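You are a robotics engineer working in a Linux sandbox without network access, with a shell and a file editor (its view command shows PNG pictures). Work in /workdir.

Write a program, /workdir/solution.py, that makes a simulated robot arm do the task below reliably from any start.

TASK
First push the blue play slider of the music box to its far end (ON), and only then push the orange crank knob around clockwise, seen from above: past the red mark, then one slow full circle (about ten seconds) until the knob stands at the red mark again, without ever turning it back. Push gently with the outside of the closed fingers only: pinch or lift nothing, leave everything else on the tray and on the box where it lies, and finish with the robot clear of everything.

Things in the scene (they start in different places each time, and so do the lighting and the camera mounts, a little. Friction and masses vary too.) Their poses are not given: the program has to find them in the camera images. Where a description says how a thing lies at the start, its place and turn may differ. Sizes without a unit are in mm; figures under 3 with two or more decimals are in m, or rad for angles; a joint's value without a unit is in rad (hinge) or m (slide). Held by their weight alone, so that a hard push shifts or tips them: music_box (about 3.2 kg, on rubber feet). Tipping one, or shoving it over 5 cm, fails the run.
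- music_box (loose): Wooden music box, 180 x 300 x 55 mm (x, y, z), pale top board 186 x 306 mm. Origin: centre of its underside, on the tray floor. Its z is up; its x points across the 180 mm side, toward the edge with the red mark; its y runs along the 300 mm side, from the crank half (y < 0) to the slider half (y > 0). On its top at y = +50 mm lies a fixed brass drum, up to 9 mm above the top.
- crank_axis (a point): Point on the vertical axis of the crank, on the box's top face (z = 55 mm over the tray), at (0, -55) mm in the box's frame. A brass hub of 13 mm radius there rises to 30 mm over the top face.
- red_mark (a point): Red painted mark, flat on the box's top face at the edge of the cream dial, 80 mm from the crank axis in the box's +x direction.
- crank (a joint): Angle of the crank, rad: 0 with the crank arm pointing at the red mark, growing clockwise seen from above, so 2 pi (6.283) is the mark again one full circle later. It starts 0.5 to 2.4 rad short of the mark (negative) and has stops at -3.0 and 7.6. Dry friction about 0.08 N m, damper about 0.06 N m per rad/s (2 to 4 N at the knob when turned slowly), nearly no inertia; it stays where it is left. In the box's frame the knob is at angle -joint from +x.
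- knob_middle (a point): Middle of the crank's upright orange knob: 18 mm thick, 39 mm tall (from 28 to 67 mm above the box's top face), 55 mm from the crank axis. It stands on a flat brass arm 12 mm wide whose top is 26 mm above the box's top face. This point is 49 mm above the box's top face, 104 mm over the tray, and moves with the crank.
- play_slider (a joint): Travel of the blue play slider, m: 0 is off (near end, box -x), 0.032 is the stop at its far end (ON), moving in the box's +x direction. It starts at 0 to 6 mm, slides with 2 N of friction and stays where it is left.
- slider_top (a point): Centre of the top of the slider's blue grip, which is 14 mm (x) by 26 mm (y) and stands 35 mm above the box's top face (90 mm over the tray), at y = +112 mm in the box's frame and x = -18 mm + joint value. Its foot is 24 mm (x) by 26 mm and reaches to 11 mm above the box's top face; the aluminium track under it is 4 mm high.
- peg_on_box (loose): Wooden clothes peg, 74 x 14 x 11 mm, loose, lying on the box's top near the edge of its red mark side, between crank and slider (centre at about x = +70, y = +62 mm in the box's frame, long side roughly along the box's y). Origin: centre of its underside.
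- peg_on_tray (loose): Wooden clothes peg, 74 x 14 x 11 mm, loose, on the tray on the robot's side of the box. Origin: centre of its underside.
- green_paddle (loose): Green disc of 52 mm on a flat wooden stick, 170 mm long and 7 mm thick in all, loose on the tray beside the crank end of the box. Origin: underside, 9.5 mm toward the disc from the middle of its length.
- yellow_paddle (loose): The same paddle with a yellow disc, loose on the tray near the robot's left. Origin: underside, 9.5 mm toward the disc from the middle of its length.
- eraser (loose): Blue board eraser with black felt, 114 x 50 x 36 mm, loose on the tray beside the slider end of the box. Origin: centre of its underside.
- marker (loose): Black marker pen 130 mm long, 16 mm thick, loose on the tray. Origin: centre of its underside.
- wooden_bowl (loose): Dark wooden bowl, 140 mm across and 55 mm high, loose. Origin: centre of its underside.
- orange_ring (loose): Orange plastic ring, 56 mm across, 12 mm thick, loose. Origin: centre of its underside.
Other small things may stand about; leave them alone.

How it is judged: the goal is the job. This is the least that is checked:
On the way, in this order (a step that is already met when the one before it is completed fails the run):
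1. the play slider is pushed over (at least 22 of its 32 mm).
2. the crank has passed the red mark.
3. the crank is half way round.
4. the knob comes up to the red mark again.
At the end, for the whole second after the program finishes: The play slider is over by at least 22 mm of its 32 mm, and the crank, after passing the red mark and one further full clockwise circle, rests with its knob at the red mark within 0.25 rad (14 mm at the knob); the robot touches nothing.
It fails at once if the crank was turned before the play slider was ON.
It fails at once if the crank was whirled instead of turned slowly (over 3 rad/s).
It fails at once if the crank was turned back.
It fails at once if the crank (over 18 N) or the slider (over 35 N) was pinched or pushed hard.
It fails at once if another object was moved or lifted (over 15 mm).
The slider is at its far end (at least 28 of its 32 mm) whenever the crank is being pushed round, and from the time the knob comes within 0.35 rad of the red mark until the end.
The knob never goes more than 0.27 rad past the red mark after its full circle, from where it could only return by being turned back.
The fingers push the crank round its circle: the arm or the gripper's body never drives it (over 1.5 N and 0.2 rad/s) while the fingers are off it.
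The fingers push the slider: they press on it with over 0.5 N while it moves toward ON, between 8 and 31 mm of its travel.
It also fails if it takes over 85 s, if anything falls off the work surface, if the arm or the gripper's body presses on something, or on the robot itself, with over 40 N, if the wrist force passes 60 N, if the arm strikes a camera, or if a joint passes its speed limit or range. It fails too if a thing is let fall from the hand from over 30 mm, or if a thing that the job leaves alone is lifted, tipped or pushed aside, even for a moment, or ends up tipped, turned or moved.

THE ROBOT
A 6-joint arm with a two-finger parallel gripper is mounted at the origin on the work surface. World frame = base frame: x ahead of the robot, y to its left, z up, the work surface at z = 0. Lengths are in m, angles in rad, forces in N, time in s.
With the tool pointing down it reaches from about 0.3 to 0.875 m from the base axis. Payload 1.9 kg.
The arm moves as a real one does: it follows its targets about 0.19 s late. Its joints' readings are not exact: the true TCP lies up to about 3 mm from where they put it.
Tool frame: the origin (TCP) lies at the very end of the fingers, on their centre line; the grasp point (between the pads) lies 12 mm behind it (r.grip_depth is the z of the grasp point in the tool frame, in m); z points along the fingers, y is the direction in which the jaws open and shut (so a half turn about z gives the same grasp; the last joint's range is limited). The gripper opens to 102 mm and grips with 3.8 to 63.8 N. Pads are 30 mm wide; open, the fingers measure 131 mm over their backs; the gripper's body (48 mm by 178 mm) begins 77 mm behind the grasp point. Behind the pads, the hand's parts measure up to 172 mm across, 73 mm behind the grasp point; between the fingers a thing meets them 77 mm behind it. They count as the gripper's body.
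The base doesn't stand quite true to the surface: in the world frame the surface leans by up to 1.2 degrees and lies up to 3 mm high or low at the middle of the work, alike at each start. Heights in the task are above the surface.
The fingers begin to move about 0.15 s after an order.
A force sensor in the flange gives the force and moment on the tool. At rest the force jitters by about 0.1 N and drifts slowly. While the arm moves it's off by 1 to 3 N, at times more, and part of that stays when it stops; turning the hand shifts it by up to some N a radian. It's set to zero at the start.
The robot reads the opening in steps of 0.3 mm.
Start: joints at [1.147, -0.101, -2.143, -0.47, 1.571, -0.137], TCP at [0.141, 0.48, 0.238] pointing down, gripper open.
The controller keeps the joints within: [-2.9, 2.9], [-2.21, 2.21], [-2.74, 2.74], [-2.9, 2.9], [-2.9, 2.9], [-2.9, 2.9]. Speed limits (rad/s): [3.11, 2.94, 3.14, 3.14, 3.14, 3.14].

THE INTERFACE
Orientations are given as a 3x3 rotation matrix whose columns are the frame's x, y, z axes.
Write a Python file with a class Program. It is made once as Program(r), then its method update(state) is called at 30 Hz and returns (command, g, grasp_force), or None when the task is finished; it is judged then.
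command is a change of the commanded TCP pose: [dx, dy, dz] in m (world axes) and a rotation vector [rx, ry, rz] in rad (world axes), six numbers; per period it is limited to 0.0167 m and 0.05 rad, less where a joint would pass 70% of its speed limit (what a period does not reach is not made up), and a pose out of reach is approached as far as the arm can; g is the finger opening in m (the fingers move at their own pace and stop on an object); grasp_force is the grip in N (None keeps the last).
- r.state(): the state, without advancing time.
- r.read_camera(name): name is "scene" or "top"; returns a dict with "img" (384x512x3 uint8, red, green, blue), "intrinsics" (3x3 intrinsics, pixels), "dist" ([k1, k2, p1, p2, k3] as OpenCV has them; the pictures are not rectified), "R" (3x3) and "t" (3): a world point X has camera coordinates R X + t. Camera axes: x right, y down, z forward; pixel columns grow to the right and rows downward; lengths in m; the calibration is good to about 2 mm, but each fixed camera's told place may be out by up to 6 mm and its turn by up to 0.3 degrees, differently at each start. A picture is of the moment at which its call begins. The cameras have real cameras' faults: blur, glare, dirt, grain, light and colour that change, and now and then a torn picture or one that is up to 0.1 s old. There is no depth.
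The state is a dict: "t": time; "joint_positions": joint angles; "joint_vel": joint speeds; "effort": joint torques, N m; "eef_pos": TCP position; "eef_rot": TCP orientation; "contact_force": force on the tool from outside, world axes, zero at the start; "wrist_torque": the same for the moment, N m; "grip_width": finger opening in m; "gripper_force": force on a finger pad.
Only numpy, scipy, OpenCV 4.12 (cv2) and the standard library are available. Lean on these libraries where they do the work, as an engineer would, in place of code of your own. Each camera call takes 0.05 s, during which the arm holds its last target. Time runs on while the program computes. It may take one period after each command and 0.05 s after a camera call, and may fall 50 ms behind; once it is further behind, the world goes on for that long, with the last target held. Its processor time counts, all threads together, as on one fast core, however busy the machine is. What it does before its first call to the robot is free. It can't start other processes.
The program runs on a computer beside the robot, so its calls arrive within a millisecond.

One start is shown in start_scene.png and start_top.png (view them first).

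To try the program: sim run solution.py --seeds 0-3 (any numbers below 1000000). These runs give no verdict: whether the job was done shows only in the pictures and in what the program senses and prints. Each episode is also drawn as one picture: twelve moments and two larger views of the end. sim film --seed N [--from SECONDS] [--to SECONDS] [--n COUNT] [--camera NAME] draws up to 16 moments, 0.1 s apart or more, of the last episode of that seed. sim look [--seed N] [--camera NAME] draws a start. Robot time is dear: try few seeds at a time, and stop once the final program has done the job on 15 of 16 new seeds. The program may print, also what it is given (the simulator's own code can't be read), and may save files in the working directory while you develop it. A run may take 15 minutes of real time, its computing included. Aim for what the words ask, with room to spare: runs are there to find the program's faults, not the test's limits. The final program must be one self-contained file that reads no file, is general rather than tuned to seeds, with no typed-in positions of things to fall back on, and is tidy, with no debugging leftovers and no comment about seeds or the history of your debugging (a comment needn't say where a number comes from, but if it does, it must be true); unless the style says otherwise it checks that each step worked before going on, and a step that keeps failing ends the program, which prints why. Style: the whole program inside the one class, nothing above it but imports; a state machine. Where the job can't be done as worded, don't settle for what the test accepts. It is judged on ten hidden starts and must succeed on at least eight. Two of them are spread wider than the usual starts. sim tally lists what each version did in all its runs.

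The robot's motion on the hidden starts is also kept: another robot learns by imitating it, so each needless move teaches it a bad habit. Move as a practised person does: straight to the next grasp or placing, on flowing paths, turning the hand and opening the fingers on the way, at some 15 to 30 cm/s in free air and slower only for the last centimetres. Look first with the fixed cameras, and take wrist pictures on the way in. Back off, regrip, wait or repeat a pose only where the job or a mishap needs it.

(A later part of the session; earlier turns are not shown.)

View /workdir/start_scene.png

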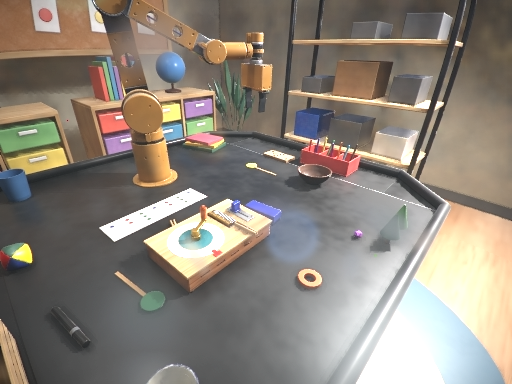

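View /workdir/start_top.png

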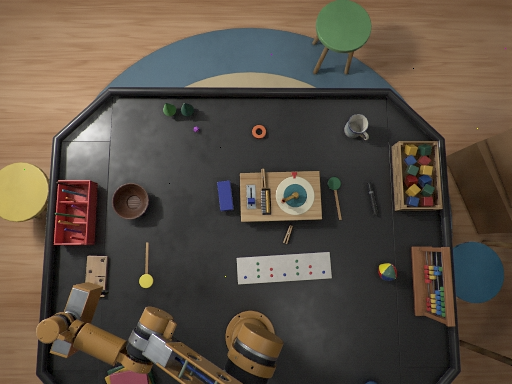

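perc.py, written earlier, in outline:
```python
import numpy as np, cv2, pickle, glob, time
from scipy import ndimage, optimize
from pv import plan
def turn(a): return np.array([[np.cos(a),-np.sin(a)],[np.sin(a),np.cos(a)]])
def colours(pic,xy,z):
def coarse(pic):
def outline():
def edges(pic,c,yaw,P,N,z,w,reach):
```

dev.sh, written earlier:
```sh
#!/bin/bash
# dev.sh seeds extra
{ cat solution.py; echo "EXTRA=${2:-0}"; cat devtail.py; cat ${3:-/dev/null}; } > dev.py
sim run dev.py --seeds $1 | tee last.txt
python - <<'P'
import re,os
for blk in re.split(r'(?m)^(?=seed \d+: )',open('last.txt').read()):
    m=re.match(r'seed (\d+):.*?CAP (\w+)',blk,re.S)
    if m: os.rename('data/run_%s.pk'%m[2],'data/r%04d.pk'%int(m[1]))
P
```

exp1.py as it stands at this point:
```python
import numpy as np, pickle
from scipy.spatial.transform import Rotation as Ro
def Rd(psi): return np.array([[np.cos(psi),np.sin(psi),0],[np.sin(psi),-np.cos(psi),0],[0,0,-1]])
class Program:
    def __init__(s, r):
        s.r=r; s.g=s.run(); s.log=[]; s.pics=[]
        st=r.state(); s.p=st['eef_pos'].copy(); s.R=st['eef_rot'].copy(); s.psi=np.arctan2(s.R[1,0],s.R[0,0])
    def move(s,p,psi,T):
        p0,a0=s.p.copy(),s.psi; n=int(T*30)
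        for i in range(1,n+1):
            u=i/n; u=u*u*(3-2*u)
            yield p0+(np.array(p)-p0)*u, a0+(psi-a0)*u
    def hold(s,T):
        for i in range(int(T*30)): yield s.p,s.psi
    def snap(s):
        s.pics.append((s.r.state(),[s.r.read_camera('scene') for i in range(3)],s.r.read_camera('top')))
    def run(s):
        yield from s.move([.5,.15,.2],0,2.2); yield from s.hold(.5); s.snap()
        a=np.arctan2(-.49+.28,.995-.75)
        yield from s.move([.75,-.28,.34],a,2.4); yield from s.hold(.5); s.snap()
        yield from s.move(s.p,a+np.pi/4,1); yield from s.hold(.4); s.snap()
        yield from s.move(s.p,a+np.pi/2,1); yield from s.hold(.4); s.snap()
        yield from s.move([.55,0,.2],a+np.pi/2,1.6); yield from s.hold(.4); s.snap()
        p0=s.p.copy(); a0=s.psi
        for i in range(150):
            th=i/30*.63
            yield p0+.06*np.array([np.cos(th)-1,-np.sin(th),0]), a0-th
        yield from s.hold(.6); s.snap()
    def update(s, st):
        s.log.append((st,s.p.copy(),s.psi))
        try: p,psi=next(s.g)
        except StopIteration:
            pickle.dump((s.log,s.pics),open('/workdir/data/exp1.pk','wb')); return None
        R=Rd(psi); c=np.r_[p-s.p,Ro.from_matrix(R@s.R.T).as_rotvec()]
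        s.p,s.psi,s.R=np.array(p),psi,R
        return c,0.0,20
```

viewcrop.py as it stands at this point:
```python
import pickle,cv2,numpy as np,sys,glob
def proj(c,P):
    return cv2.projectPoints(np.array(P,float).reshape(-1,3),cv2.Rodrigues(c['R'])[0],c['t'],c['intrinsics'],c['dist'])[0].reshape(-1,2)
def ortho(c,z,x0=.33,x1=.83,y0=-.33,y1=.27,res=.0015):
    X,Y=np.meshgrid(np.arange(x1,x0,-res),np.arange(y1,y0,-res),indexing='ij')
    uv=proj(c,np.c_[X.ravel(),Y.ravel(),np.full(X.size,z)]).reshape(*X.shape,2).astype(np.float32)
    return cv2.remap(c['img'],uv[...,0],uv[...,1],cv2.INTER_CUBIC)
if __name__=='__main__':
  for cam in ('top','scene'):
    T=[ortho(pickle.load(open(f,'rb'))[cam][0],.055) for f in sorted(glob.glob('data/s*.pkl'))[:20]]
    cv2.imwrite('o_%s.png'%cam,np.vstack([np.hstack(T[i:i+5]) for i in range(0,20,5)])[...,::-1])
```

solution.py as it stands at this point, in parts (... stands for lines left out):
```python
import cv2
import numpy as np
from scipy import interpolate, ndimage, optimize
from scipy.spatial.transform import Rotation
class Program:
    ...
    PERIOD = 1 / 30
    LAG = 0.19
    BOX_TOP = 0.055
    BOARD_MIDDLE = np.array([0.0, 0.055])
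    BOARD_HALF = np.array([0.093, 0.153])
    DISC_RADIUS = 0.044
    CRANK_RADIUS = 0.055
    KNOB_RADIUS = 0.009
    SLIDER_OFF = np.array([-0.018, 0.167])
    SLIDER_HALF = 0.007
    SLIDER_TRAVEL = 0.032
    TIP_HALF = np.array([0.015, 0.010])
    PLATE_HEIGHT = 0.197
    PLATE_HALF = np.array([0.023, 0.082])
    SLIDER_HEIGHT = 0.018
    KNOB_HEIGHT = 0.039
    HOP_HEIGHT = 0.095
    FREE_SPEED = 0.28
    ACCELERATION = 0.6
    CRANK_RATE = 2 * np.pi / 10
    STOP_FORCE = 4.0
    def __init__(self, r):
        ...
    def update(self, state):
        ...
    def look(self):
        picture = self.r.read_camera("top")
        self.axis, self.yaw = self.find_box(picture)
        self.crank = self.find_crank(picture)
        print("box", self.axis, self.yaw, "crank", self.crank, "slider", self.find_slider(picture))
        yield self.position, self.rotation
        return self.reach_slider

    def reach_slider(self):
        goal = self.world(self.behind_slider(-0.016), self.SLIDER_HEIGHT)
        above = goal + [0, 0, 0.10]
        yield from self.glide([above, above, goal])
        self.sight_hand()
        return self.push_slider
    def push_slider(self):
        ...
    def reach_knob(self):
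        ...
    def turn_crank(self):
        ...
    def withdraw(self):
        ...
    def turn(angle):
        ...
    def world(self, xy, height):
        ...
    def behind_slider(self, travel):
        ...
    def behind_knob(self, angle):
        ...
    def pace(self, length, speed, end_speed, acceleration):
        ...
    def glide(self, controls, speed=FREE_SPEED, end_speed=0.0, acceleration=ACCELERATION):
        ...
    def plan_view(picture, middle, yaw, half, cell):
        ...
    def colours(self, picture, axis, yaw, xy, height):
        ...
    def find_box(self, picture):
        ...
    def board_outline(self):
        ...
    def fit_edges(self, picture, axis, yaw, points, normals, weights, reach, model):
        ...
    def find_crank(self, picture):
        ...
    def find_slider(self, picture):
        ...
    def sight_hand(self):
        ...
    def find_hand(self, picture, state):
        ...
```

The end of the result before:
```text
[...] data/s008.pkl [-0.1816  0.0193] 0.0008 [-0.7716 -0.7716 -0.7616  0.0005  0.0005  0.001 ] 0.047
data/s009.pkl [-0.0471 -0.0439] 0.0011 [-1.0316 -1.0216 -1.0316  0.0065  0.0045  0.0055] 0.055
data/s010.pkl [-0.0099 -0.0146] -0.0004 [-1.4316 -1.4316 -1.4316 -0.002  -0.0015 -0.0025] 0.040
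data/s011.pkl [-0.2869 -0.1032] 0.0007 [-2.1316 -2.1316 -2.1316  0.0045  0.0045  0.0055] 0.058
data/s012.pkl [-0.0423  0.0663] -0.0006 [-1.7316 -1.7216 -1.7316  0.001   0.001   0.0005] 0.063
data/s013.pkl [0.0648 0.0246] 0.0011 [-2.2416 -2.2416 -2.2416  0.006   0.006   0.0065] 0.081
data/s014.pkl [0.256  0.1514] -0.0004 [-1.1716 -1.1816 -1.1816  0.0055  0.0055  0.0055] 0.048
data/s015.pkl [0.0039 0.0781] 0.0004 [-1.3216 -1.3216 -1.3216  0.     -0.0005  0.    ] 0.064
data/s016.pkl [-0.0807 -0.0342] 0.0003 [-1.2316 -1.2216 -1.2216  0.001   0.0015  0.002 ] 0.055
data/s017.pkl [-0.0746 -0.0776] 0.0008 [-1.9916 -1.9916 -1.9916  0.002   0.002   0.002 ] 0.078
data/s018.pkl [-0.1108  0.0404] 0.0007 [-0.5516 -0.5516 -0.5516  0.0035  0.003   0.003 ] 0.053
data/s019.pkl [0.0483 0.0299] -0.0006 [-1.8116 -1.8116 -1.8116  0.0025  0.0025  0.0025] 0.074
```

```bash
cd /workdir; ./dev.sh 0-1 15
```

```text
seed 0: ran (23.1 s)
  peaks (forces smoothed over 0.04 s; joint_speed as a share of its limit): {'wrist_N': 17.86, 'joint_speed': 0.29}
  printed:
    box [ 0.52498877 -0.0067213 ] -0.5828782892911434 crank -0.8915926535898411 slider 0.003500000000000017
    hand [[6.7, -0.8], [7.1, -1.1], [6.7, -0.8]]
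    stop 4.9833 [0.00204535 0.00051805]
    hand [[4.6, 0.6], [4.8, 0.4], [4.8, 0.4]]
    end (array([ 0.52509528, -0.0069948 ]), np.float64(-0.5824851019873044)) crank -0.021592653589859623 slider 0.03050000000000004
    CAP 686f706a
seed 1: ran (23.95 s)
  peaks (forces smoothed over 0.04 s; joint_speed as a share of its limit): {'wrist_N': 25.17, 'joint_speed': 0.25}
  printed:
    box [0.53509929 0.15546972] 0.6652761688699279 crank -1.8215926535898213 slider 0.002500000000000016
    hand [[-3.4, 6.8], [-3.7, 7.2], [-3.3, 7.5]]
    stop 4.0833 [-0.00103824  0.00014614]
    hand [[-4.1, 7.6], [-4.1, 7.6], [-4.1, 7.6]]
    end (array([0.5352842 , 0.15554579]), np.float64(0.6660394772686237)) crank -0.041592653589859196 slider 0.03100000000000004
    CAP 662ecb1c
seed 0 drawn, picture: /workdir/pics/film_23_0.png
seed 1 drawn, picture: /workdir/pics/film_23_1.png
2 run
```

View /workdir/pics/film_23_0.png

```bash
cd /workdir; cat > lg.py <<'E'
import pickle,sys,numpy as np
from perc import turn
np.set_printoptions(precision=1,suppress=True,linewidth=200,floatmode='fixed')
log,pics=pickle.load(open('data/r%04d.pk'%int(sys.argv[1]),'rb'))
for i,(n,st,p,a,b) in enumerate(log):
    if b is None: continue
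    ax,yaw,sh=b; T=turn(-yaw); f=lambda q:np.r_[T@(q[:2]-ax+sh),q[2]-.055]*1e3
    F=np.r_[T@st['contact_force'][:2],st['contact_force'][2]]
    if n=='push_slider' or (n=='reach_knob' and log[i-12][0]=='push_slider') or (n=='turn_crank' and i%8==0 and len(sys.argv)>2):
        print('%.2f'%st['t'],n,'%.2f'%a,f(p),f(st['eef_pos']),F,'%.1f %.1f'%(F[:2]@[-np.sin(a),-np.cos(a)],F[:2]@[np.cos(a),-np.sin(a)]),st['wrist_torque']*10)
E
python lg.py 1 c; python lg.py 0
```

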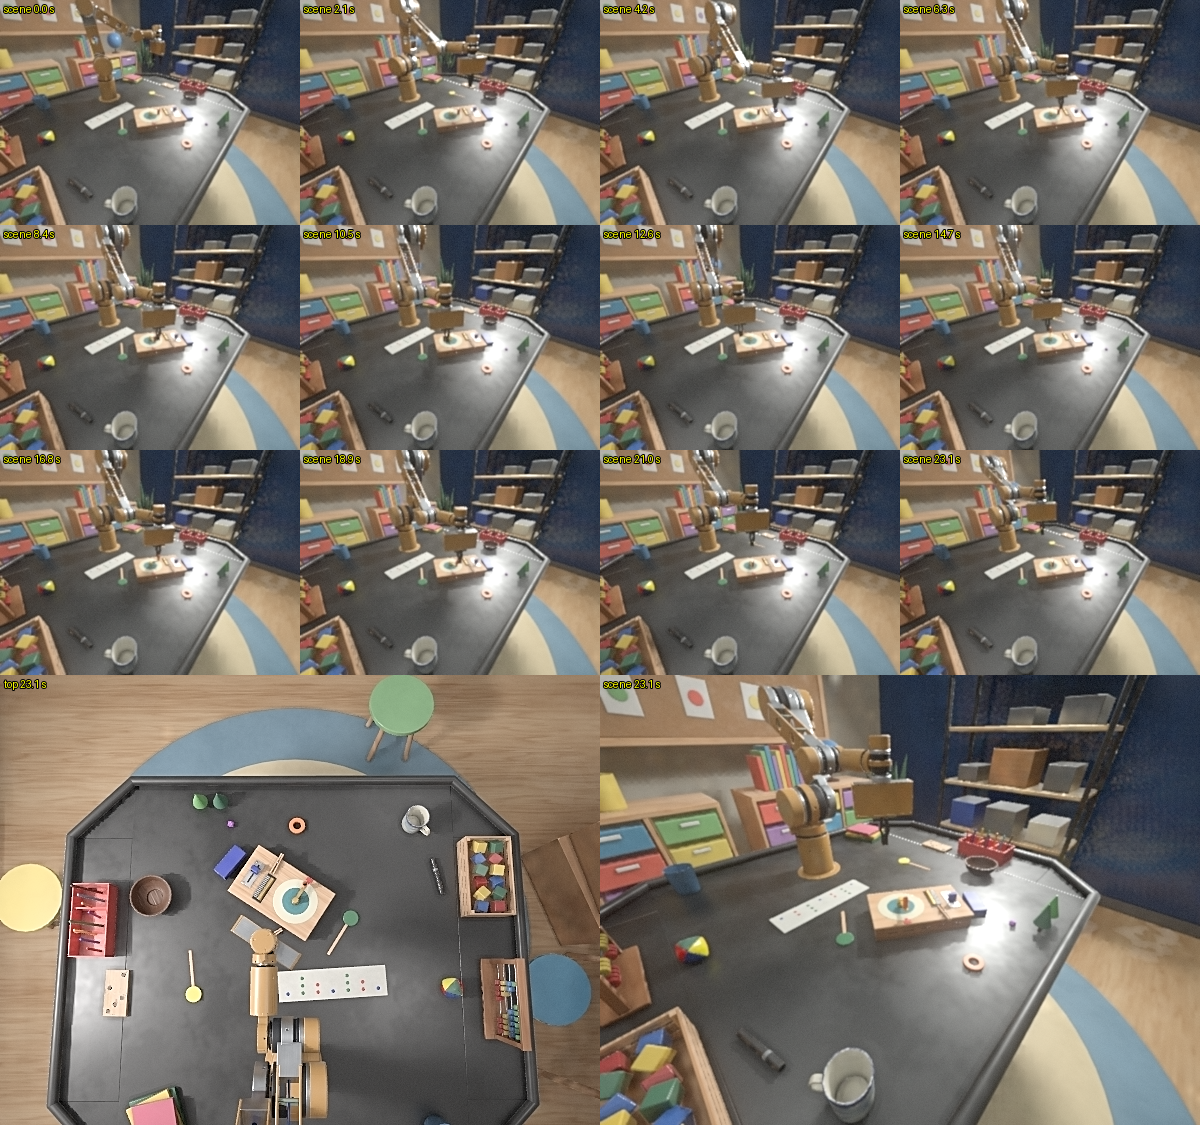

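```text
2.10 push_slider 0.00 [-54.1 174.7  18.0] [-54.6 174.5  31.5] [-2.4  1.3 -0.2] -1.3 -2.4 [-0.1  0.1 -0.1]
2.28 push_slider 0.00 [-53.8 174.5  18.0] [-54.7 174.3  20.5] [-2.0  1.4 -0.0] -1.4 -2.0 [-0.1  0.1  0.1]
2.32 push_slider 0.00 [-53.4 174.2  18.0] [-54.4 174.2  20.2] [-2.1  1.8  0.1] -1.8 -2.1 [-0.0  0.1  0.2]
2.35 push_slider 0.00 [-52.9 173.9  18.0] [-54.0 174.1  20.2] [-2.3  1.4 -0.1] -1.4 -2.3 [-0.0 -0.0  0.2]
2.38 push_slider 0.00 [-52.1 173.4  18.0] [-53.8 174.1  20.2] [-2.2  1.5 -0.1] -1.5 -2.2 [-0.0  0.1  0.2]
2.42 push_slider 0.00 [-51.3 172.9  18.0] [-53.6 174.0  20.2] [-2.3  1.7  0.2] -1.7 -2.3 [-0.1  0.2  0.1]
2.45 push_slider 0.00 [-50.2 172.4  18.0] [-53.6 174.0  20.0] [-2.4  1.9  0.0] -1.9 -2.4 [-0.1  0.4  0.1]
2.48 push_slider 0.00 [-49.0 171.9  18.0] [-53.4 174.0  19.9] [-2.6  2.2 -0.5] -2.2 -2.6 [-0.3  0.4  0.2]
2.52 push_slider 0.00 [-47.8 171.4  18.0] [-53.0 173.9  19.7] [-3.2  2.0 -0.0] -2.0 -3.2 [-0.1  0.4  0.2]
2.55 push_slider 0.00 [-46.5 170.9  18.0] [-52.4 173.7  19.7] [-2.8  1.9 -0.2] -1.9 -2.8 [-0.1  0.4  0.1]
2.58 push_slider 0.00 [-45.3 170.5  18.0] [-51.5 173.5  19.7] [-2.7  1.9 -0.1] -1.9 -2.7 [-0.1  0.2  0.1]
2.62 push_slider 0.00 [-44.0 170.1  18.0] [-50.4 173.2  19.8] [-2.4  1.5  0.2] -1.5 -2.4 [-0.1  0.3 -0.0]
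2.65 push_slider 0.00 [-42.7 169.8  18.0] [-49.2 172.9  19.8] [-2.7  1.8  0.6] -1.8 -2.7 [-0.0  0.3  0.1]
2.68 push_slider 0.00 [-41.4 169.5  18.0] [-48.1 172.5  19.8] [-2.9  1.1  0.1] -1.1 -2.9 [-0.1  0.5  0.0]
2.72 push_slider 0.00 [-40.1 169.2  18.0] [-47.1 172.1  19.6] [-2.7  1.6 -0.2] -1.6 -2.7 [-0.2  0.2  0.2]
2.75 push_slider 0.00 [-38.8 168.9  18.0] [-46.0 171.6  19.4] [-2.8  1.2 -0.2] -1.2 -2.8 [-0.1  0.4  0.1]
2.78 push_slider 0.00 [-37.5 168.7  18.0] [-44.9 171.2  19.2] [-2.6  2.0  0.3] -2.0 -2.6 [-0.1  0.3  0.2]
2.82 push_slider 0.00 [-36.1 168.5  18.0] [-43.7 170.8  19.1] [-3.2  1.6  0.1] -1.6 -3.2 [-0.2  0.3  0.1]
2.85 push_slider 0.00 [-34.8 168.3  18.0] [-42.5 170.4  19.0] [-2.7  1.3  0.2] -1.3 -2.7 [-0.2  0.2  0.0]
2.88 push_slider 0.00 [-33.5 168.1  18.0] [-41.3 170.1  19.0] [-3.4  1.9  0.2] -1.9 -3.4 [-0.2  0.1  0.0]
2.92 push_slider 0.00 [-32.2 168.0  18.0] [-40.1 169.8  18.9] [-3.4  1.6 -0.3] -1.6 -3.4 [-0.2  0.3  0.2]
2.95 push_slider 0.00 [-30.9 167.8  18.0] [-38.8 169.5  18.9] [-3.7  1.8  0.0] -1.8 -3.7 [-0.2  0.4  0.2]
2.98 push_slider 0.00 [-29.5 167.7  18.0] [-37.7 169.3  18.7] [-5.4  2.8  0.9] -2.8 -5.4 [-0.8  4.9  0.3]
3.02 push_slider 0.00 [-28.2 167.6  18.0] [-36.5 169.0  18.6] [-4.9  2.6  0.8] -2.6 -4.9 [-0.6  5.0  0.2]
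3.05 push_slider 0.00 [-26.9 167.5  18.0] [-35.3 168.7  18.5] [-4.9  2.4  0.5] -2.4 -4.9 [-0.4  5.2  0.5]
3.08 push_slider 0.00 [-25.5 167.4  18.0] [-34.1 168.4  18.4] [-5.2  2.7  0.2] -2.7 -5.2 [-0.3  5.4  0.4]
3.12 push_slider 0.00 [-24.2 167.3  18.0] [-32.8 168.1  18.4] [-4.6  2.5  0.1] -2.5 -4.6 [-0.4  5.4  0.4]
3.15 push_slider 0.00 [-22.9 167.2  18.0] [-31.5 167.8  18.4] [-4.3  2.9  0.0] -2.9 -4.3 [-0.5  5.5  0.5]
3.18 push_slider 0.00 [-21.6 167.2  18.0] [-30.2 167.6  18.4] [-4.8  2.9 -0.2] -2.9 -4.8 [-0.5  5.6  0.4]
3.22 push_slider 0.00 [-20.2 167.1  18.0] [-28.8 167.5  18.4] [-4.5  2.6 -0.2] -2.6 -4.5 [-0.6  5.5  0.6]
3.25 push_slider 0.00 [-18.9 167.1  18.0] [-27.5 167.4  18.5] [-4.0  2.4 -1.3] -2.4 -4.0 [-0.7  5.6  0.5]
3.28 push_slider 0.00 [-17.7 167.0  18.0] [-26.1 167.4  18.5] [-4.6  2.7 -0.9] -2.7 -4.6 [-0.7  5.5  0.4]
3.32 push_slider 0.00 [-16.6 167.0  18.0] [-24.8 167.3  18.5] [-5.3  2.9 -0.8] -2.9 -5.3 [-1.0  5.4  0.5]
3.35 push_slider 0.00 [-15.6 167.0  18.0] [-23.4 167.3  18.5] [-6.0  2.5 -1.0] -2.5 -6.0 [-1.0  5.4  0.5]
3.38 push_slider 0.00 [-14.8 167.0  18.0] [-22.1 167.3  18.5] [-5.5  2.4 -1.2] -2.4 -5.5 [-1.3  5.1  0.4]
3.42 push_slider 0.00 [-14.0 167.0  18.0] [-20.8 167.3  18.5] [-4.3  2.4 -0.8] -2.4 -4.3 [-1.5  4.7  0.3]
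3.45 push_slider 0.00 [-13.4 167.0  18.0] [-19.6 167.3  18.5] [-4.8  2.7 -0.8] -2.7 -4.8 [-1.5  4.8  0.4]
3.48 push_slider 0.00 [-13.0 167.0  18.0] [-18.3 167.3  18.5] [-4.2  2.1 -1.2] -2.1 -4.2 [-1.6  4.6  0.4]
3.52 push_slider 0.00 [-12.7 167.0  18.0] [-17.3 167.3  18.5] [-4.5  2.5 -1.6] -2.5 -4.5 [-1.7  4.8  0.4]
3.55 push_slider 0.00 [-12.3 167.0  18.0] [-16.3 167.3  18.5] [-3.5  2.1 -1.9] -2.1 -3.5 [-1.7  4.7  0.4]
3.58 push_slider 0.00 [-12.0 167.0  18.0] [-15.4 167.2  18.5] [-4.4  2.2 -2.2] -2.2 -4.4 [-1.8  4.5  0.4]
3.62 push_slider 0.00 [-11.7 167.0  18.0] [-14.6 167.2  18.6] [-4.0  1.6 -2.1] -1.6 -4.0 [-2.1  4.4  0.3]
3.65 push_slider 0.00 [-11.3 167.0  18.0] [-14.0 167.2  18.6] [-4.7  1.8 -2.1] -1.8 -4.7 [-2.0  4.4  0.2]
3.68 push_slider 0.00 [-11.0 167.0  18.0] [-13.4 167.2  18.6] [-4.5  1.7 -2.1] -1.7 -4.5 [-2.1  4.4  0.4]
3.72 push_slider 0.00 [-10.7 167.0  18.0] [-12.9 167.2  18.6] [-4.9  1.7 -2.1] -1.7 -4.9 [-2.2  4.4  0.2]
3.75 push_slider 0.00 [-10.3 167.0  18.0] [-12.5 167.2  18.7] [-4.1  1.6 -2.4] -1.6 -4.1 [-2.3  4.4  0.3]
3.78 push_slider 0.00 [-10.0 167.0  18.0] [-12.0 167.2  18.7] [-4.5  2.2 -2.3] -2.2 -4.5 [-2.3  4.4  0.4]
3.82 push_slider 0.00 [ -9.7 167.0  18.0] [-11.7 167.2  18.7] [-4.1  1.8 -2.6] -1.8 -4.1 [-2.4  4.4  0.3]
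3.85 push_slider 0.00 [ -9.3 167.0  18.0] [-11.3 167.2  18.8] [-4.3  2.2 -2.3] -2.2 -4.3 [-2.5  4.2  0.4]
3.88 push_slider 0.00 [ -9.0 167.0  18.0] [-10.9 167.2  18.8] [-4.5  1.8 -1.9] -1.8 -4.5 [-2.5  4.2  0.4]
3.92 push_slider 0.00 [ -8.7 167.0  18.0] [-10.5 167.2  18.8] [-4.6  2.4 -1.7] -2.4 -4.6 [-2.5  4.1  0.4]
3.95 push_slider 0.00 [ -8.3 167.0  18.0] [-10.2 167.2  18.8] [-4.8  1.7 -1.8] -1.7 -4.8 [-2.5  4.1  0.3]
3.98 push_slider 0.00 [ -8.0 167.0  18.0] [ -9.8 167.2  18.8] [-4.7  2.1 -1.4] -2.1 -4.7 [-2.5  4.1  0.3]
4.02 push_slider 0.00 [ -7.7 167.0  18.0] [ -9.5 167.2  18.8] [-5.0  2.0 -1.6] -2.0 -5.0 [-2.6  4.0  0.3]
4.05 push_slider 0.00 [ -7.3 167.0  18.0] [ -9.2 167.2  18.7] [-8.2  2.6 -0.0] -2.6 -8.2 [-6.2  9.5  0.5]
4.08 reach_knob 0.00 [ -8.0 167.0  18.1] [ -9.0 167.1  18.6] [-13.7   3.3   6.5] -3.3 -13.7 [-11.4  19.3   0.6]
4.12 reach_knob 0.00 [ -9.1 167.0  18.8] [ -8.9 167.2  18.6] [-19.2   4.0  12.0] -4.0 -19.2 [-16.8  29.1   0.8]
4.15 reach_knob 0.00 [-10.4 167.0  20.3] [ -8.8 167.2  18.5] [-23.2   4.2  15.6] -4.2 -23.2 [-20.9  35.9   0.8]
4.18 reach_knob 0.00 [-11.6 167.0  22.7] [ -8.8 167.2  18.5] [-24.2   4.1  16.6] -4.1 -24.2 [-22.3  37.0   0.7]
4.22 reach_knob 0.00 [-12.7 166.9  25.9] [ -8.8 167.2  18.4] [-20.9   3.2  12.7] -3.2 -20.9 [-19.1  30.1   0.6]
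4.25 reach_knob 0.00 [-13.7 166.6  29.7] [ -9.0 167.2  18.5] [-15.6   1.9   6.4] -1.9 -15.6 [-15.2  20.9   0.4]
4.28 reach_knob 0.00 [-14.8 166.2  34.3] [ -9.2 167.3  18.8] [-4.6  1.5 -2.8] -1.5 -4.6 [-3.4  2.7  0.3]
4.32 reach_knob 0.00 [-15.8 165.5  39.4] [ -9.4 167.4  19.9] [-2.3  1.2 -0.9] -1.2 -2.3 [-0.1  0.0  0.1]
4.35 reach_knob 0.00 [-16.8 164.3  45.2] [ -9.8 167.5  21.5] [-2.6  2.3 -0.7] -2.3 -2.6 [0.1 0.0 0.3]
4.38 reach_knob 0.00 [-18.0 162.4  51.5] [-10.6 167.6  23.6] [-2.2  2.1 -1.1] -2.1 -2.2 [0.0 0.3 0.2]
4.42 reach_knob 0.00 [-19.3 159.5  58.1] [-11.7 167.5  26.4] [-2.9  0.8 -1.0] -0.8 -2.9 [ 0.0  0.4 -0.1]
4.45 reach_knob 0.00 [-20.8 155.3  64.7] [-12.7 167.2  30.0] [-3.2  1.1 -0.9] -1.1 -3.2 [-0.1  0.4 -0.0]
5.73 turn_crank -2.03 [-48.1  41.7  39.0] [-48.4  40.3  41.5] [-2.8  1.6  0.6] -1.8 2.7 [-0.1  0.0  0.1]
6.05 turn_crank -1.91 [-42.0  47.5  39.0] [-46.5  43.1  39.8] [-2.8  1.0  0.4] -2.3 1.9 [-0.2  0.2 -0.0]
6.32 turn_crank -1.74 [-33.3  55.5  39.0] [-39.6  49.4  40.0] [-3.3  1.8 -0.6] -3.0 2.3 [-0.0  0.2  0.1]
6.63 turn_crank -1.58 [-24.1  61.4  39.0] [-30.7  57.3  39.6] [-3.9 -0.3 -0.0] -3.9 -0.3 [-4.2  1.8 -0.2]
6.90 turn_crank -1.41 [-14.6  64.3  39.0] [-21.9  62.1  39.7] [-4.7  0.0 -0.5] -4.6 -0.8 [-4.5  2.2 -0.4]
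7.22 turn_crank -1.24 [-5.0 64.7 39.0] [-11.9  64.9  39.6] [-4.8  1.3 -0.2] -5.0 -0.4 [-2.9  3.2 -0.2]
7.48 turn_crank -1.07 [ 4.5 62.9 39.0] [-2.7 64.7 39.7] [-5.0  2.3  0.3] -5.5 -0.3 [-1.5  3.9 -0.0]
7.80 turn_crank -0.91 [13.8 59.3 39.0] [ 7.0 62.5 39.7] [-4.7  2.2  0.7] -5.0 -1.1 [-0.4  4.2  0.0]
8.07 turn_crank -0.74 [23.0 54.1 39.0] [16.1 58.8 39.8] [-4.2  3.5  0.3] -5.4 -0.8 [0.0 3.9 0.1]
8.38 turn_crank -0.57 [32.4 47.7 39.0] [25.6 53.8 39.8] [-4.1  3.2  0.4] -4.9 -1.7 [1.2 3.9 0.3]
8.70 turn_crank -0.40 [42.5 40.1 39.0] [36.6 45.2 39.8] [-4.1  3.0 -0.1] -4.4 -2.6 [1.1 3.6 0.2]
8.97 turn_crank -0.24 [52.9 31.7 39.0] [45.1 38.7 39.9] [-4.2  3.2 -0.5] -4.1 -3.3 [1.4 3.9 0.2]
9.28 turn_crank -0.07 [61.6 22.7 39.0] [56.5 28.8 39.7] [-3.1  3.8 -0.1] -4.0 -2.8 [1.4 3.7 0.2]
9.55 turn_crank 0.10 [67.0 13.2 39.0] [63.2 21.1 39.8] [-3.2  3.7  0.2] -3.3 -3.6 [ 1.6  4.2 -0.1]
9.87 turn_crank 0.27 [69.1  3.7 39.0] [68.2 10.4 39.6] [-4.3  3.2 -0.4] -1.9 -5.0 [ 1.4  4.2 -0.2]
10.13 turn_crank 0.43 [68.4 -5.8 39.0] [69.4  2.1 39.8] [-3.7  3.4  0.5] -1.5 -4.8 [ 2.0  4.8 -0.3]
10.45 turn_crank 0.60 [ 65.6 -15.0  39.0] [68.2 -8.3 39.9] [-1.6  3.6  0.4] -2.0 -3.3 [ 3.5  1.8 -0.1]
10.72 turn_crank 0.77 [ 61.1 -23.8  39.0] [ 65.4 -16.5  40.0] [-2.3  3.3  0.1] -0.8 -4.0 [ 3.7  1.8 -0.1]
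11.03 turn_crank 0.94 [ 55.1 -32.4  39.0] [ 60.3 -26.1  39.7] [-0.3  2.9  1.2] -1.5 -2.5 [ 3.7 -0.8  0.2]
11.30 turn_crank 1.10 [ 48.0 -41.1  39.0] [ 54.1 -33.8  39.6] [-1.2  3.0 -0.1] -0.3 -3.3 [ 4.1  0.1 -0.1]
11.62 turn_crank 1.27 [ 39.9 -49.7  39.0] [ 46.5 -42.9  39.7] [-1.3  2.7 -0.6] 0.5 -3.0 [ 3.2 -1.1  0.1]
11.88 turn_crank 1.44 [ 31.0 -57.2  39.0] [ 38.7 -51.0  39.8] [-0.6  2.4 -0.0] 0.3 -2.4 [ 3.6 -1.2 -0.0]
12.20 turn_crank 1.61 [ 21.7 -62.4  39.0] [ 29.5 -58.1  39.7] [-0.2  3.5  0.1] 0.4 -3.4 [ 4.7 -0.3 -0.2]
12.47 turn_crank 1.77 [ 12.2 -64.7  39.0] [ 20.4 -62.5  39.8] [-0.1  2.7  1.0] 0.7 -2.6 [ 4.2 -1.8 -0.2]
12.78 turn_crank 1.94 [  2.6 -64.4  39.0] [ 10.7 -64.4  39.8] [-0.6  3.2  0.5] 1.7 -2.8 [ 4.7 -1.7 -0.3]
13.10 turn_crank 2.11 [ -6.9 -62.1  39.0] [ -0.5 -63.5  39.8] [0.1 2.2 0.1] 1.1 -1.9 [ 4.1 -2.6 -0.1]
13.37 turn_crank 2.28 [-16.1 -58.1  39.0] [ -8.2 -61.3  39.8] [0.9 0.9 1.0] -0.0 -1.3 [ 3.5 -3.4 -0.3]
13.68 turn_crank 2.44 [-25.3 -52.6  39.0] [-18.9 -56.1  39.9] [ 0.3  0.7 -0.3] 0.3 -0.7 [ 2.4 -3.7 -0.0]
13.95 turn_crank 2.61 [-34.8 -45.9  39.0] [-26.9 -51.3  39.7] [-0.9  0.1 -0.2] 0.6 0.7 [-0.2 -3.9  0.1]
14.27 turn_crank 2.78 [-45.1 -38.1  39.0] [-37.9 -43.5  39.8] [-1.5 -0.6  0.1] -0.0 1.6 [-1.2 -3.0  0.3]
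14.53 turn_crank 2.95 [-55.3 -29.5  39.0] [-47.1 -36.7  39.7] [-1.2 -0.3 -0.3] -0.1 1.2 [-1.6 -3.3  0.0]
14.85 turn_crank 3.11 [-63.3 -20.3  39.0] [-57.3 -26.9  40.0] [-1.1 -0.2  0.5] -0.2 1.1 [-1.4 -3.4  0.0]
15.12 turn_crank 3.28 [-67.8 -10.9  39.0] [-63.8 -18.4  39.8] [-2.5 -1.2  0.3] -1.5 2.3 [-1.8 -4.0 -0.3]
15.43 turn_crank 3.45 [-69.1  -1.3  39.0] [-67.7  -8.2  39.8] [-1.4 -1.7  0.8] -2.0 0.8 [-2.0 -4.2 -0.4]
15.70 turn_crank 3.62 [-67.9   8.1  39.0] [-68.5   0.7  39.7] [-2.8 -1.7 -0.5] -2.8 1.7 [-3.0 -4.0 -0.3]
16.02 turn_crank 3.79 [-64.6  17.2  39.0] [-66.7  10.5  39.7] [-3.6 -1.0  0.9] -3.0 2.3 [-3.8 -1.6 -0.2]
16.28 turn_crank 3.95 [-59.7  26.0  39.0] [-63.5  19.2  39.5] [-3.4 -0.6 -0.4] -2.9 1.9 [-4.4 -0.7 -0.1]
16.60 turn_crank 4.12 [-53.5  34.6  39.0] [-58.1  28.2  39.9] [-4.1 -0.2 -0.7] -3.5 2.1 [-4.4  0.5  0.1]
16.87 turn_crank 4.29 [-46.1  43.2  39.0] [-51.6  36.4  39.8] [-3.8 -0.0 -0.3] -3.5 1.6 [-3.9  1.6  0.2]
17.18 turn_crank 4.46 [-37.7  51.7  39.0] [-43.9  45.2  39.8] [-4.2  0.9 -0.1] -3.8 2.0 [-3.8  1.8  0.1]
17.50 turn_crank 4.62 [-28.8  58.8  39.0] [-33.9  54.7  39.8] [-4.3 -0.3 -0.4] -4.3 0.1 [-4.0  1.8 -0.2]
17.77 turn_crank 4.79 [-19.3  63.2  39.0] [-26.4  59.9  39.8] [-4.9  0.6  0.1] -5.0 0.3 [-4.4  2.0 -0.1]
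18.08 turn_crank 4.96 [-9.7 64.8 39.0] [-15.6  64.3  39.6] [-4.6  0.8 -0.1] -4.6 -0.4 [-2.8  2.9 -0.1]
18.35 turn_crank 5.13 [-0.2 64.0 39.0] [-7.5 65.0 39.7] [-4.7  1.0  0.4] -4.8 -1.0 [-2.6  3.3 -0.1]
18.67 turn_crank 5.29 [ 9.2 61.3 39.0] [ 3.3 63.6 39.7] [-4.2  1.3  0.0] -4.2 -1.2 [-0.7  3.8  0.0]
18.93 turn_crank 5.46 [18.4 56.9 39.0] [11.4 60.8 39.8] [-5.0  1.7  0.5] -4.9 -2.2 [-0.2  4.1 -0.0]
19.25 turn_crank 5.63 [27.6 51.0 39.0] [21.7 56.2 39.7] [-4.0  2.0  0.8] -4.0 -2.0 [0.3 3.6 0.1]
19.52 turn_crank 5.80 [37.3 44.0 39.0] [30.1 50.3 39.8] [-4.2  2.7  0.1] -4.4 -2.4 [1.2 3.9 0.1]
19.83 turn_crank 5.96 [47.7 36.0 39.0] [40.4 42.2 39.7] [-4.1  2.5 -0.6] -3.7 -3.1 [1.2 3.6 0.1]
20.10 turn_crank 6.13 [57.3 27.6 39.0] [50.2 34.6 39.8] [-3.8  3.6 -0.9] -4.2 -3.2 [ 1.5  3.9 -0.0]
20.42 turn_crank 6.24 [62.5 21.5 39.0] [59.0 26.2 39.6] [-3.0  3.0 -0.9] -3.2 -2.9 [ 1.1  3.6 -0.1]
20.68 turn_crank 6.28 [64.2 18.9 39.0] [63.2 21.2 39.8] [-4.4  2.2  0.9] -2.2 -4.4 [ 1.2  3.3 -0.4]
2.77 push_slider 0.00 [-49.8 169.9  18.0] [-50.7 169.7  31.7] [10.5 -5.2 -1.1] 5.2 10.5 [-3.8 -1.8 -1.1]
2.95 push_slider 0.00 [-49.5 169.8  18.0] [-50.3 170.0  20.8] [10.8 -5.9 -0.1] 5.9 10.8 [-3.8 -2.0 -1.1]
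2.98 push_slider 0.00 [-49.1 169.6  18.0] [-50.1 170.2  20.5] [10.6 -5.9 -0.0] 5.9 10.6 [-3.7 -1.8 -1.2]
3.02 push_slider 0.00 [-48.4 169.4  18.0] [-49.9 170.3  20.4] [10.7 -6.6  0.2] 6.6 10.7 [-3.6 -1.8 -1.1]
3.05 push_slider 0.00 [-47.6 169.2  18.0] [-49.8 170.5  20.4] [11.1 -5.8 -0.2] 5.8 11.1 [-3.9 -2.0 -1.2]
3.08 push_slider 0.00 [-46.7 168.9  18.0] [-49.7 170.6  20.4] [11.1 -5.6 -0.3] 5.6 11.1 [-3.7 -2.1 -1.1]
3.12 push_slider 0.00 [-45.5 168.7  18.0] [-49.6 170.5  20.3] [11.3 -5.7 -0.4] 5.7 11.3 [-3.8 -2.1 -1.2]
3.15 push_slider 0.00 [-44.2 168.5  18.0] [-49.4 170.4  20.1] [11.1 -5.9 -0.8] 5.9 11.1 [-3.7 -1.9 -1.2]
3.18 push_slider 0.00 [-42.9 168.3  18.0] [-49.2 170.1  19.8] [10.8 -6.3 -0.6] 6.3 10.8 [-3.7 -1.6 -1.2]
3.22 push_slider 0.00 [-41.6 168.1  18.0] [-48.7 169.9  19.6] [10.7 -6.3  0.2] 6.3 10.7 [-3.7 -1.8 -1.1]
3.25 push_slider 0.00 [-40.2 168.0  18.0] [-47.9 169.7  19.4] [10.8 -6.3  0.3] 6.3 10.8 [-3.9 -1.7 -1.2]
3.28 push_slider 0.00 [-38.9 167.8  18.0] [-46.9 169.6  19.5] [10.0 -6.4  0.1] 6.4 10.0 [-3.6 -1.6 -1.0]
3.32 push_slider 0.00 [-37.6 167.7  18.0] [-45.6 169.6  19.5] [10.5 -6.7 -0.2] 6.7 10.5 [-3.7 -1.5 -1.0]
3.35 push_slider 0.00 [-36.3 167.6  18.0] [-44.4 169.4  19.5] [10.3 -6.9  0.4] 6.9 10.3 [-3.7 -1.6 -1.1]
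3.38 push_slider 0.00 [-34.9 167.5  18.0] [-43.1 169.2  19.5] [10.2 -6.6 -0.4] 6.6 10.2 [-3.8 -1.7 -1.1]
3.42 push_slider 0.00 [-33.6 167.5  18.0] [-41.9 169.0  19.3] [ 9.8 -6.7 -0.3] 6.7 9.8 [-3.7 -1.5 -1.1]
3.45 push_slider 0.00 [-32.3 167.4  18.0] [-40.6 168.8  19.2] [ 9.6 -6.7  0.1] 6.7 9.6 [-3.9 -1.5 -1.2]
3.48 push_slider 0.00 [-30.9 167.3  18.0] [-39.3 168.6  19.1] [ 9.3 -6.2  0.1] 6.2 9.3 [-3.7 -1.5 -1.1]
3.52 push_slider 0.00 [-29.6 167.3  18.0] [-38.0 168.4  19.0] [ 9.4 -6.2 -0.5] 6.2 9.4 [-3.7 -1.6 -1.1]
3.55 push_slider 0.00 [-28.3 167.2  18.0] [-36.7 168.3  18.9] [ 9.9 -6.4 -0.6] 6.4 9.9 [-3.5 -1.3 -1.1]
3.58 push_slider 0.00 [-26.9 167.2  18.0] [-35.4 168.1  18.9] [10.0 -6.5 -0.3] 6.5 10.0 [-3.7 -1.5 -1.1]
3.62 push_slider 0.00 [-25.6 167.1  18.0] [-34.1 168.0  18.9] [10.1 -6.9 -1.2] 6.9 10.1 [-4.0 -1.5 -1.1]
3.65 push_slider 0.00 [-24.3 167.1  18.0] [-32.8 167.9  18.8] [ 9.9 -6.5 -0.9] 6.5 9.9 [-3.8 -1.6 -1.1]
3.68 push_slider 0.00 [-22.9 167.1  18.0] [-31.6 167.9  18.8] [ 7.9 -5.5  0.9] 5.5 7.9 [-0.2  1.1 -0.8]
3.72 push_slider 0.00 [-21.6 167.1  18.0] [-30.4 167.9  18.8] [ 7.9 -5.8  0.1] 5.8 7.9 [-0.5  1.3 -0.9]
3.75 push_slider 0.00 [-20.3 167.0  18.0] [-29.1 167.9  18.8] [ 7.8 -5.4 -0.4] 5.4 7.8 [-0.0  1.3 -0.9]
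3.78 push_slider 0.00 [-18.9 167.0  18.0] [-27.9 167.9  18.8] [ 8.4 -6.0  0.5] 6.0 8.4 [ 0.2  0.9 -0.8]
3.82 push_slider 0.00 [-17.7 167.0  18.0] [-26.6 167.9  18.8] [ 8.9 -5.1  0.5] 5.1 8.9 [ 0.3  0.6 -0.8]
3.85 push_slider 0.00 [-16.6 167.0  18.0] [-25.3 167.9  18.8] [ 8.2 -5.6  0.7] 5.6 8.2 [ 0.7  0.6 -0.8]
3.88 push_slider 0.00 [-15.6 167.0  18.0] [-23.9 167.9  18.8] [ 8.6 -5.4  0.2] 5.4 8.6 [ 0.6  0.4 -0.8]
3.92 push_slider 0.00 [-14.8 167.0  18.0] [-22.6 167.8  18.8] [ 7.9 -5.0 -0.4] 5.0 7.9 [ 0.8  0.5 -0.6]
3.95 push_slider 0.00 [-14.1 167.0  18.0] [-21.3 167.8  18.7] [ 7.6 -5.2  0.1] 5.2 7.6 [ 0.6  0.7 -0.7]
3.98 push_slider 0.00 [-13.5 167.0  18.0] [-20.0 167.7  18.7] [ 7.7 -5.2  0.6] 5.2 7.7 [ 0.8  0.6 -0.7]
4.02 push_slider 0.00 [-13.0 167.0  18.0] [-18.9 167.7  18.7] [ 7.0 -4.7  0.4] 4.7 7.0 [ 1.0  0.5 -0.7]
4.05 push_slider 0.00 [-12.7 167.0  18.0] [-17.8 167.6  18.6] [ 7.7 -4.8 -0.1] 4.8 7.7 [ 0.9  0.6 -0.7]
4.08 push_slider 0.00 [-12.3 167.0  18.0] [-16.8 167.6  18.6] [ 8.1 -5.1  0.1] 5.1 8.1 [ 0.9  0.4 -0.8]
4.12 push_slider 0.00 [-12.0 167.0  18.0] [-15.9 167.5  18.6] [ 8.7 -5.2  0.1] 5.2 8.7 [ 0.8  0.3 -0.9]
4.15 push_slider 0.00 [-11.7 167.0  18.0] [-15.1 167.5  18.6] [ 7.8 -4.7  0.2] 4.7 7.8 [ 0.8  0.3 -0.7]
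4.18 push_slider 0.00 [-11.3 167.0  18.0] [-14.5 167.5  18.6] [ 8.2 -5.1 -0.3] 5.1 8.2 [ 0.7  0.2 -0.7]
4.22 push_slider 0.00 [-11.0 167.0  18.0] [-13.9 167.5  18.6] [ 8.6 -4.3  0.2] 4.3 8.6 [ 1.1  0.1 -0.9]
4.25 push_slider 0.00 [-10.7 167.0  18.0] [-13.5 167.5  18.6] [ 8.7 -4.5 -0.0] 4.5 8.7 [ 1.0 -0.0 -0.7]
4.28 push_slider 0.00 [-10.3 167.0  18.0] [-13.0 167.5  18.6] [ 8.5 -4.7 -0.9] 4.7 8.5 [ 1.0  0.1 -0.8]
4.32 push_slider 0.00 [-10.0 167.0  18.0] [-12.6 167.5  18.6] [ 8.2 -4.5 -1.0] 4.5 8.2 [ 0.9  0.5 -0.7]
4.35 push_slider 0.00 [ -9.7 167.0  18.0] [-12.3 167.5  18.6] [ 8.4 -5.4 -1.2] 5.4 8.4 [ 0.5  0.6 -0.8]
4.38 push_slider 0.00 [ -9.3 167.0  18.0] [-11.9 167.5  18.6] [ 8.1 -5.5 -1.4] 5.5 8.1 [ 0.5  0.7 -0.7]
4.42 push_slider 0.00 [ -9.0 167.0  18.0] [-11.6 167.5  18.6] [ 7.8 -5.0 -1.4] 5.0 7.8 [ 0.6  0.7 -0.7]
4.45 push_slider 0.00 [ -8.7 167.0  18.0] [-11.2 167.5  18.6] [ 8.2 -5.0 -1.5] 5.0 8.2 [ 0.7  0.7 -0.6]
4.48 push_slider 0.00 [ -8.3 167.0  18.0] [-10.9 167.5  18.6] [ 8.0 -5.0 -1.1] 5.0 8.0 [ 0.7  0.6 -0.8]
4.52 push_slider 0.00 [ -8.0 167.0  18.0] [-10.5 167.5  18.6] [ 8.1 -5.4 -1.2] 5.4 8.1 [ 0.6  0.6 -0.7]
4.55 push_slider 0.00 [ -7.7 167.0  18.0] [-10.2 167.5  18.6] [ 8.2 -4.8 -0.8] 4.8 8.2 [ 0.8  0.6 -0.6]
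4.58 push_slider 0.00 [ -7.3 167.0  18.0] [ -9.8 167.5  18.6] [ 8.4 -5.0 -1.1] 5.0 8.4 [ 0.8  0.4 -0.7]
4.62 push_slider 0.00 [ -7.0 167.0  18.0] [ -9.4 167.5  18.6] [ 7.9 -5.7 -1.2] 5.7 7.9 [ 0.8  0.7 -0.8]
4.65 push_slider 0.00 [ -6.7 167.0  18.0] [ -9.1 167.5  18.6] [ 8.0 -5.1 -1.2] 5.1 8.0 [ 0.8  0.7 -0.7]
4.68 push_slider 0.00 [ -6.3 167.0  18.0] [ -8.8 167.5  18.6] [ 7.8 -5.9 -0.6] 5.9 7.8 [ 0.6  0.8 -0.8]
4.72 push_slider 0.00 [ -6.0 167.0  18.0] [ -8.4 167.5  18.6] [ 7.9 -5.2 -0.9] 5.2 7.9 [ 0.8  0.5 -0.9]
4.75 push_slider 0.00 [ -5.7 167.0  18.0] [ -8.0 167.5  18.7] [ 8.2 -5.6 -0.8] 5.6 8.2 [ 0.7  0.7 -0.8]
4.78 push_slider 0.00 [ -5.3 167.0  18.0] [ -7.7 167.5  18.6] [ 7.9 -5.5 -1.5] 5.5 7.9 [ 0.6  0.9 -0.7]
4.82 push_slider 0.00 [ -5.0 167.0  18.0] [ -7.4 167.4  18.6] [ 8.0 -5.4 -1.4] 5.4 8.0 [ 0.4  0.8 -0.7]
4.85 push_slider 0.00 [ -4.7 167.0  18.0] [ -7.0 167.4  18.7] [ 8.4 -5.7 -1.5] 5.7 8.4 [ 0.5  0.8 -0.8]
4.88 push_slider 0.00 [ -4.3 167.0  18.0] [ -6.7 167.4  18.7] [ 8.0 -5.4 -1.3] 5.4 8.0 [ 0.6  0.6 -0.8]
4.92 push_slider 0.00 [ -4.0 167.0  18.0] [ -6.3 167.4  18.7] [ 8.1 -4.9 -1.2] 4.9 8.1 [ 0.6  0.8 -0.8]
4.95 push_slider 0.00 [ -3.7 167.0  18.0] [ -6.1 167.4  18.6] [ 4.3 -5.3  0.1] 5.3 4.3 [ 4.2  7.3 -0.7]
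4.98 reach_knob 0.00 [ -4.3 167.0  18.1] [ -6.0 167.5  18.6] [ 0.7 -7.6  4.1] 7.6 0.7 [ 4.4 15.5 -0.8]
5.02 reach_knob 0.00 [ -5.5 167.0  18.8] [ -5.9 167.6  18.5] [-2.6 -9.9  7.3] 9.9 -2.6 [ 4.4 22.7 -1.1]
5.05 reach_knob 0.00 [ -6.7 167.0  20.3] [ -5.9 167.6  18.5] [ -4.8 -11.4   9.5] 11.4 -4.8 [ 4.2 27.8 -1.3]
5.08 reach_knob 0.00 [ -7.9 167.0  22.7] [ -5.9 167.6  18.5] [ -5.2 -11.7  10.2] 11.7 -5.2 [ 4.1 29.5 -1.6]
5.12 reach_knob 0.00 [ -8.9 166.9  25.9] [ -5.9 167.6  18.4] [ -3.4 -10.0   8.4] 10.0 -3.4 [ 5.3 24.3 -1.2]
5.15 reach_knob 0.00 [ -9.9 166.7  29.8] [ -5.9 167.6  18.5] [-0.8 -8.3  3.8] 8.3 -0.8 [ 5.5 17.5 -0.8]
5.18 reach_knob 0.00 [-10.8 166.4  34.3] [ -6.1 167.4  18.7] [ 6.1 -4.9 -3.0] 4.9 6.1 [ 4.1  3.4 -0.4]
5.22 reach_knob 0.00 [-11.6 165.8  39.6] [ -6.2 166.9  19.4] [ 9.2 -6.4 -1.3] 6.4 9.2 [-1.5  0.5 -1.1]
5.25 reach_knob 0.00 [-12.2 164.8  45.5] [ -6.3 166.4  20.8] [11.1 -7.9 -1.2] 7.9 11.1 [-4.3 -1.8 -1.1]
5.28 reach_knob 0.00 [-12.7 163.2  51.9] [ -6.8 166.0  23.0] [11.2 -6.5 -1.7] 6.5 11.2 [-4.0 -1.8 -1.1]
5.32 reach_knob 0.00 [-12.9 160.6  58.8] [ -7.5 165.7  25.9] [10.9 -6.1 -2.7] 6.1 10.9 [-3.9 -2.0 -1.3]
5.35 reach_knob 0.00 [-12.8 156.8  65.8] [ -8.3 165.4  29.7] [10.4 -5.9 -0.3] 5.9 10.4 [-3.9 -1.8 -1.0]
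```

```bash
cd /workdir; cat > hv.py <<'E'
import pickle,sys,numpy as np,cv2
from solution import Program
from perc import turn
rows=[]
for s in sys.argv[1:]:
    log,pics=pickle.load(open('data/r%04d.pk'%int(s),'rb'))
    class R: state=lambda s:log[0][1]
    P=Program(R()); row=[]
    for nm in('reach_slider','reach_knob'):
        L=[p for p in pics if p[0]=='top' and p[1]==nm]
        if not L: row.append(row[0]*0); continue
        _,_,st,p=L[-1]; Rm=st['eef_rot']; h=np.arctan2(Rm[1,0],Rm[0,0]); sh=P.find_hand(p,st)
        if sh is None: sh=np.zeros(2); print(s,nm,'none')
        v=P.plan_view(p,st['eef_pos']-P.PLATE_HEIGHT*Rm[:,2]+np.r_[sh,0],h,(.045,.11),.0003).astype(np.uint8)
        for x in(-1,1):
            for y in(-1,1):
                c=(int((.11+y*P.PLATE_HALF[1])/.0003),int((.045+x*P.PLATE_HALF[0])/.0003)); cv2.drawMarker(v,c,(255,0,0),cv2.MARKER_CROSS,50,1)
        cv2.putText(v,s,(3,20),0,.7,(0,255,0),2)
        row.append(v)
    rows.append(np.hstack(row))
cv2.imwrite('a.png',np.vstack(rows)[...,::-1])
E
python hv.py 0 1
```

View /workdir/a.png

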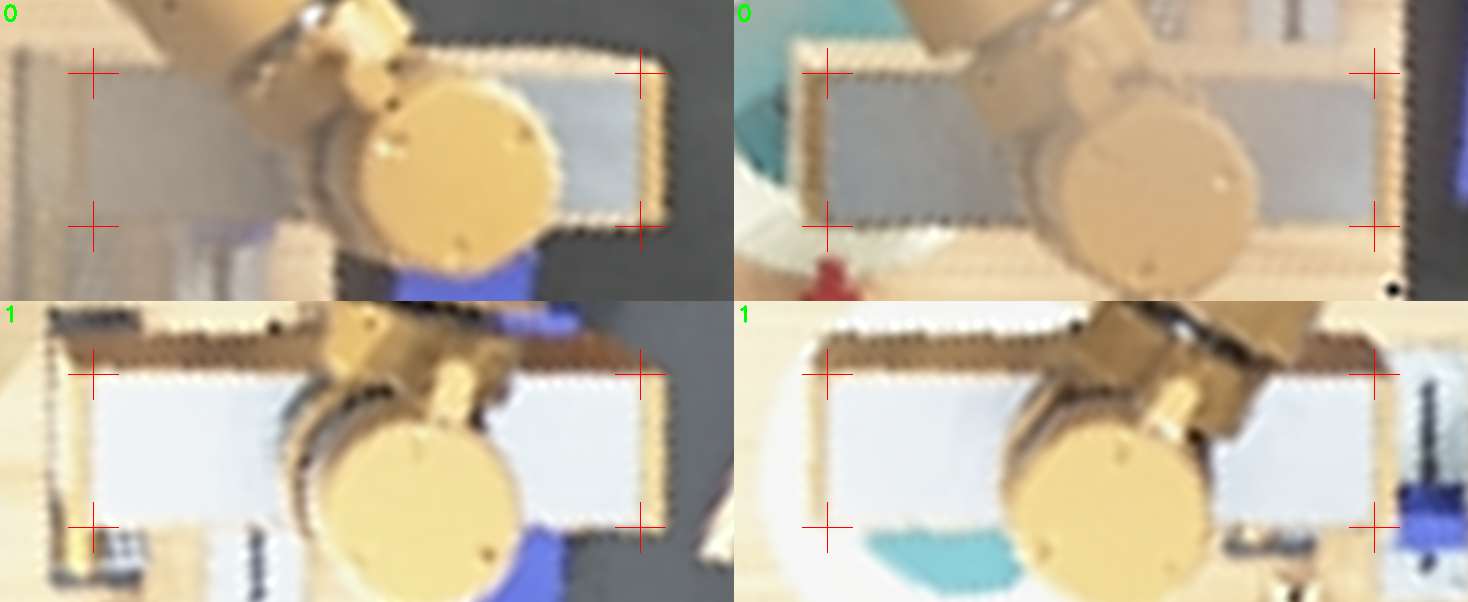

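```bash
cd /workdir; python - <<'E'
s=open('exp1.py').read()
a=s.index('    def run(s):'); b=s.index('    def update')
s=s[:a]+'''    def run(s):
        for xy in ([.70,.30],[.70,-.25],[.40,-.27]):
            yield from s.move([*xy,.16],.3,2.0 if xy[0]>.5 else 1.2); yield from s.move([*xy,.012],.3,.9); yield from s.hold(.3)
            f0=s.log[-1][0]['contact_force'][2]
            while s.log[-1][0]['contact_force'][2]-f0<3 and s.p[2]>-.015: yield s.p-[0,0,.008/30],s.psi
            print(s.log[-1][0]['eef_pos'])
            yield s.p+[0,0,.003],s.psi
            yield from s.move([*xy,.16],.3,.7)
'''+s[b:].replace('exp1.pk','exp2.pk')
open('exp2.py','w').write(s)
E
sim run exp2.py --seeds 13
cat > sl.py <<'E'
import pickle,glob,numpy as np
from scipy import ndimage
from solution import Program
np.set_printoptions(precision=1,suppress=True,linewidth=200)
def est(P,p,h,sig):
    tr=np.arange(-0.025,0.057,0.00025)
    xy=P.SLIDER_OFF+np.stack(np.meshgrid(tr,np.linspace(-0.008,0.008,5)),-1)
    rgb=P.colours(p,P.axis,P.yaw,xy,h).mean(0); b=rgb[:,2]-rgb[:,0]
    if sig: return 1e3*tr[ndimage.gaussian_filter1d(b,sig*4).argmax()]
    w=np.clip((b-b.max()*.25)/(b.max()*.3),0,1); return 1e3*(w@tr)/w.sum()
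L=[]
for f in sorted(glob.glob('data/r*.pk')):
    log,pics=pickle.load(open(f,'rb')); T=[p[3] for p in pics if p[0]=='top']; L+=[(f,T[0]),(f,T[-1])]
L+=[(f,pickle.load(open(f,'rb'))['top'][0]) for f in sorted(glob.glob('data/s*.pkl'))]
class R: state=lambda s:log[0][1]
P=Program(R())
for f,p in L:
    P.axis,P.yaw=P.find_box(p); print(f,np.array([est(P,p,h,s) for h,s in((.035,4),(.03,4),(.03,7),(.02,7),(.02,0),(.011,0))]))
E
python sl.py
```

```text
seed 13: ran (17.37 s)
  peaks (forces smoothed over 0.04 s; joint_speed as a share of its limit): {'wrist_N': 24.61, 'joint_speed': 0.37}
  printed:
    [ 0.70026476  0.30036672 -0.00307765]
    [ 0.70031487 -0.24960724  0.00106185]
    [ 0.40026711 -0.26960528  0.00446521]
seed 13 drawn, picture: /workdir/pics/film_24_13.png
1 run
data/r0000.pk [3.3 3.5 3.  3.8 3.7 4.4]
data/r0000.pk [30.  30.5 29.8 30.8 30.6 31.4]
data/r0001.pk [2.5 3.5 2.5 4.3 2.7 4.2]
data/r0001.pk [31.  31.8 30.8 32.5 31.2 32.8]
data/s000.pkl [3.3 3.8 3.  3.8 3.7 4.3]
data/s001.pkl [3.3 4.  3.5 5.  4.1 5.6]
data/s002.pkl [1.8 2.8 1.3 3.  1.9 3.5]
data/s003.pkl [2.5 3.3 3.  4.3 4.3 5.6]
data/s004.pkl [ 0.   0.5 -0.2  0.8  0.1  1.2]
data/s005.pkl [0.8 1.3 1.  2.  1.7 2.8]
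data/s006.pkl [2.3 3.  1.5 3.  1.7 3. ]
data/s007.pkl [3.8 4.3 3.5 4.  3.3 3.9]
data/s008.pkl [0.5 1.  0.5 1.8 1.1 2.2]
data/s009.pkl [6.8 7.3 6.8 7.8 7.8 8.7]
data/s010.pkl [-2.2 -1.7 -2.2 -0.7 -1.   0.3]
data/s011.pkl [4.5 5.3 4.  5.3 3.9 5.1]
data/s012.pkl [0.8 1.5 1.  2.8 2.5 3.7]
data/s013.pkl [6.3 6.8 6.3 7.3 7.3 8.1]
data/s014.pkl [5.3 5.5 5.3 5.8 5.2 5.7]
data/s015.pkl [-0.2  0.5 -0.2  1.3  0.5  1.7]
data/s016.pkl [1.3 1.5 1.3 1.8 1.4 1.9]
data/s017.pkl [2.  2.5 1.3 2.3 0.9 1.9]
data/s018.pkl [3.5 4.  3.3 4.3 3.4 4.2]
data/s019.pkl [2.8 3.  2.5 3.3 2.7 3.5]
```

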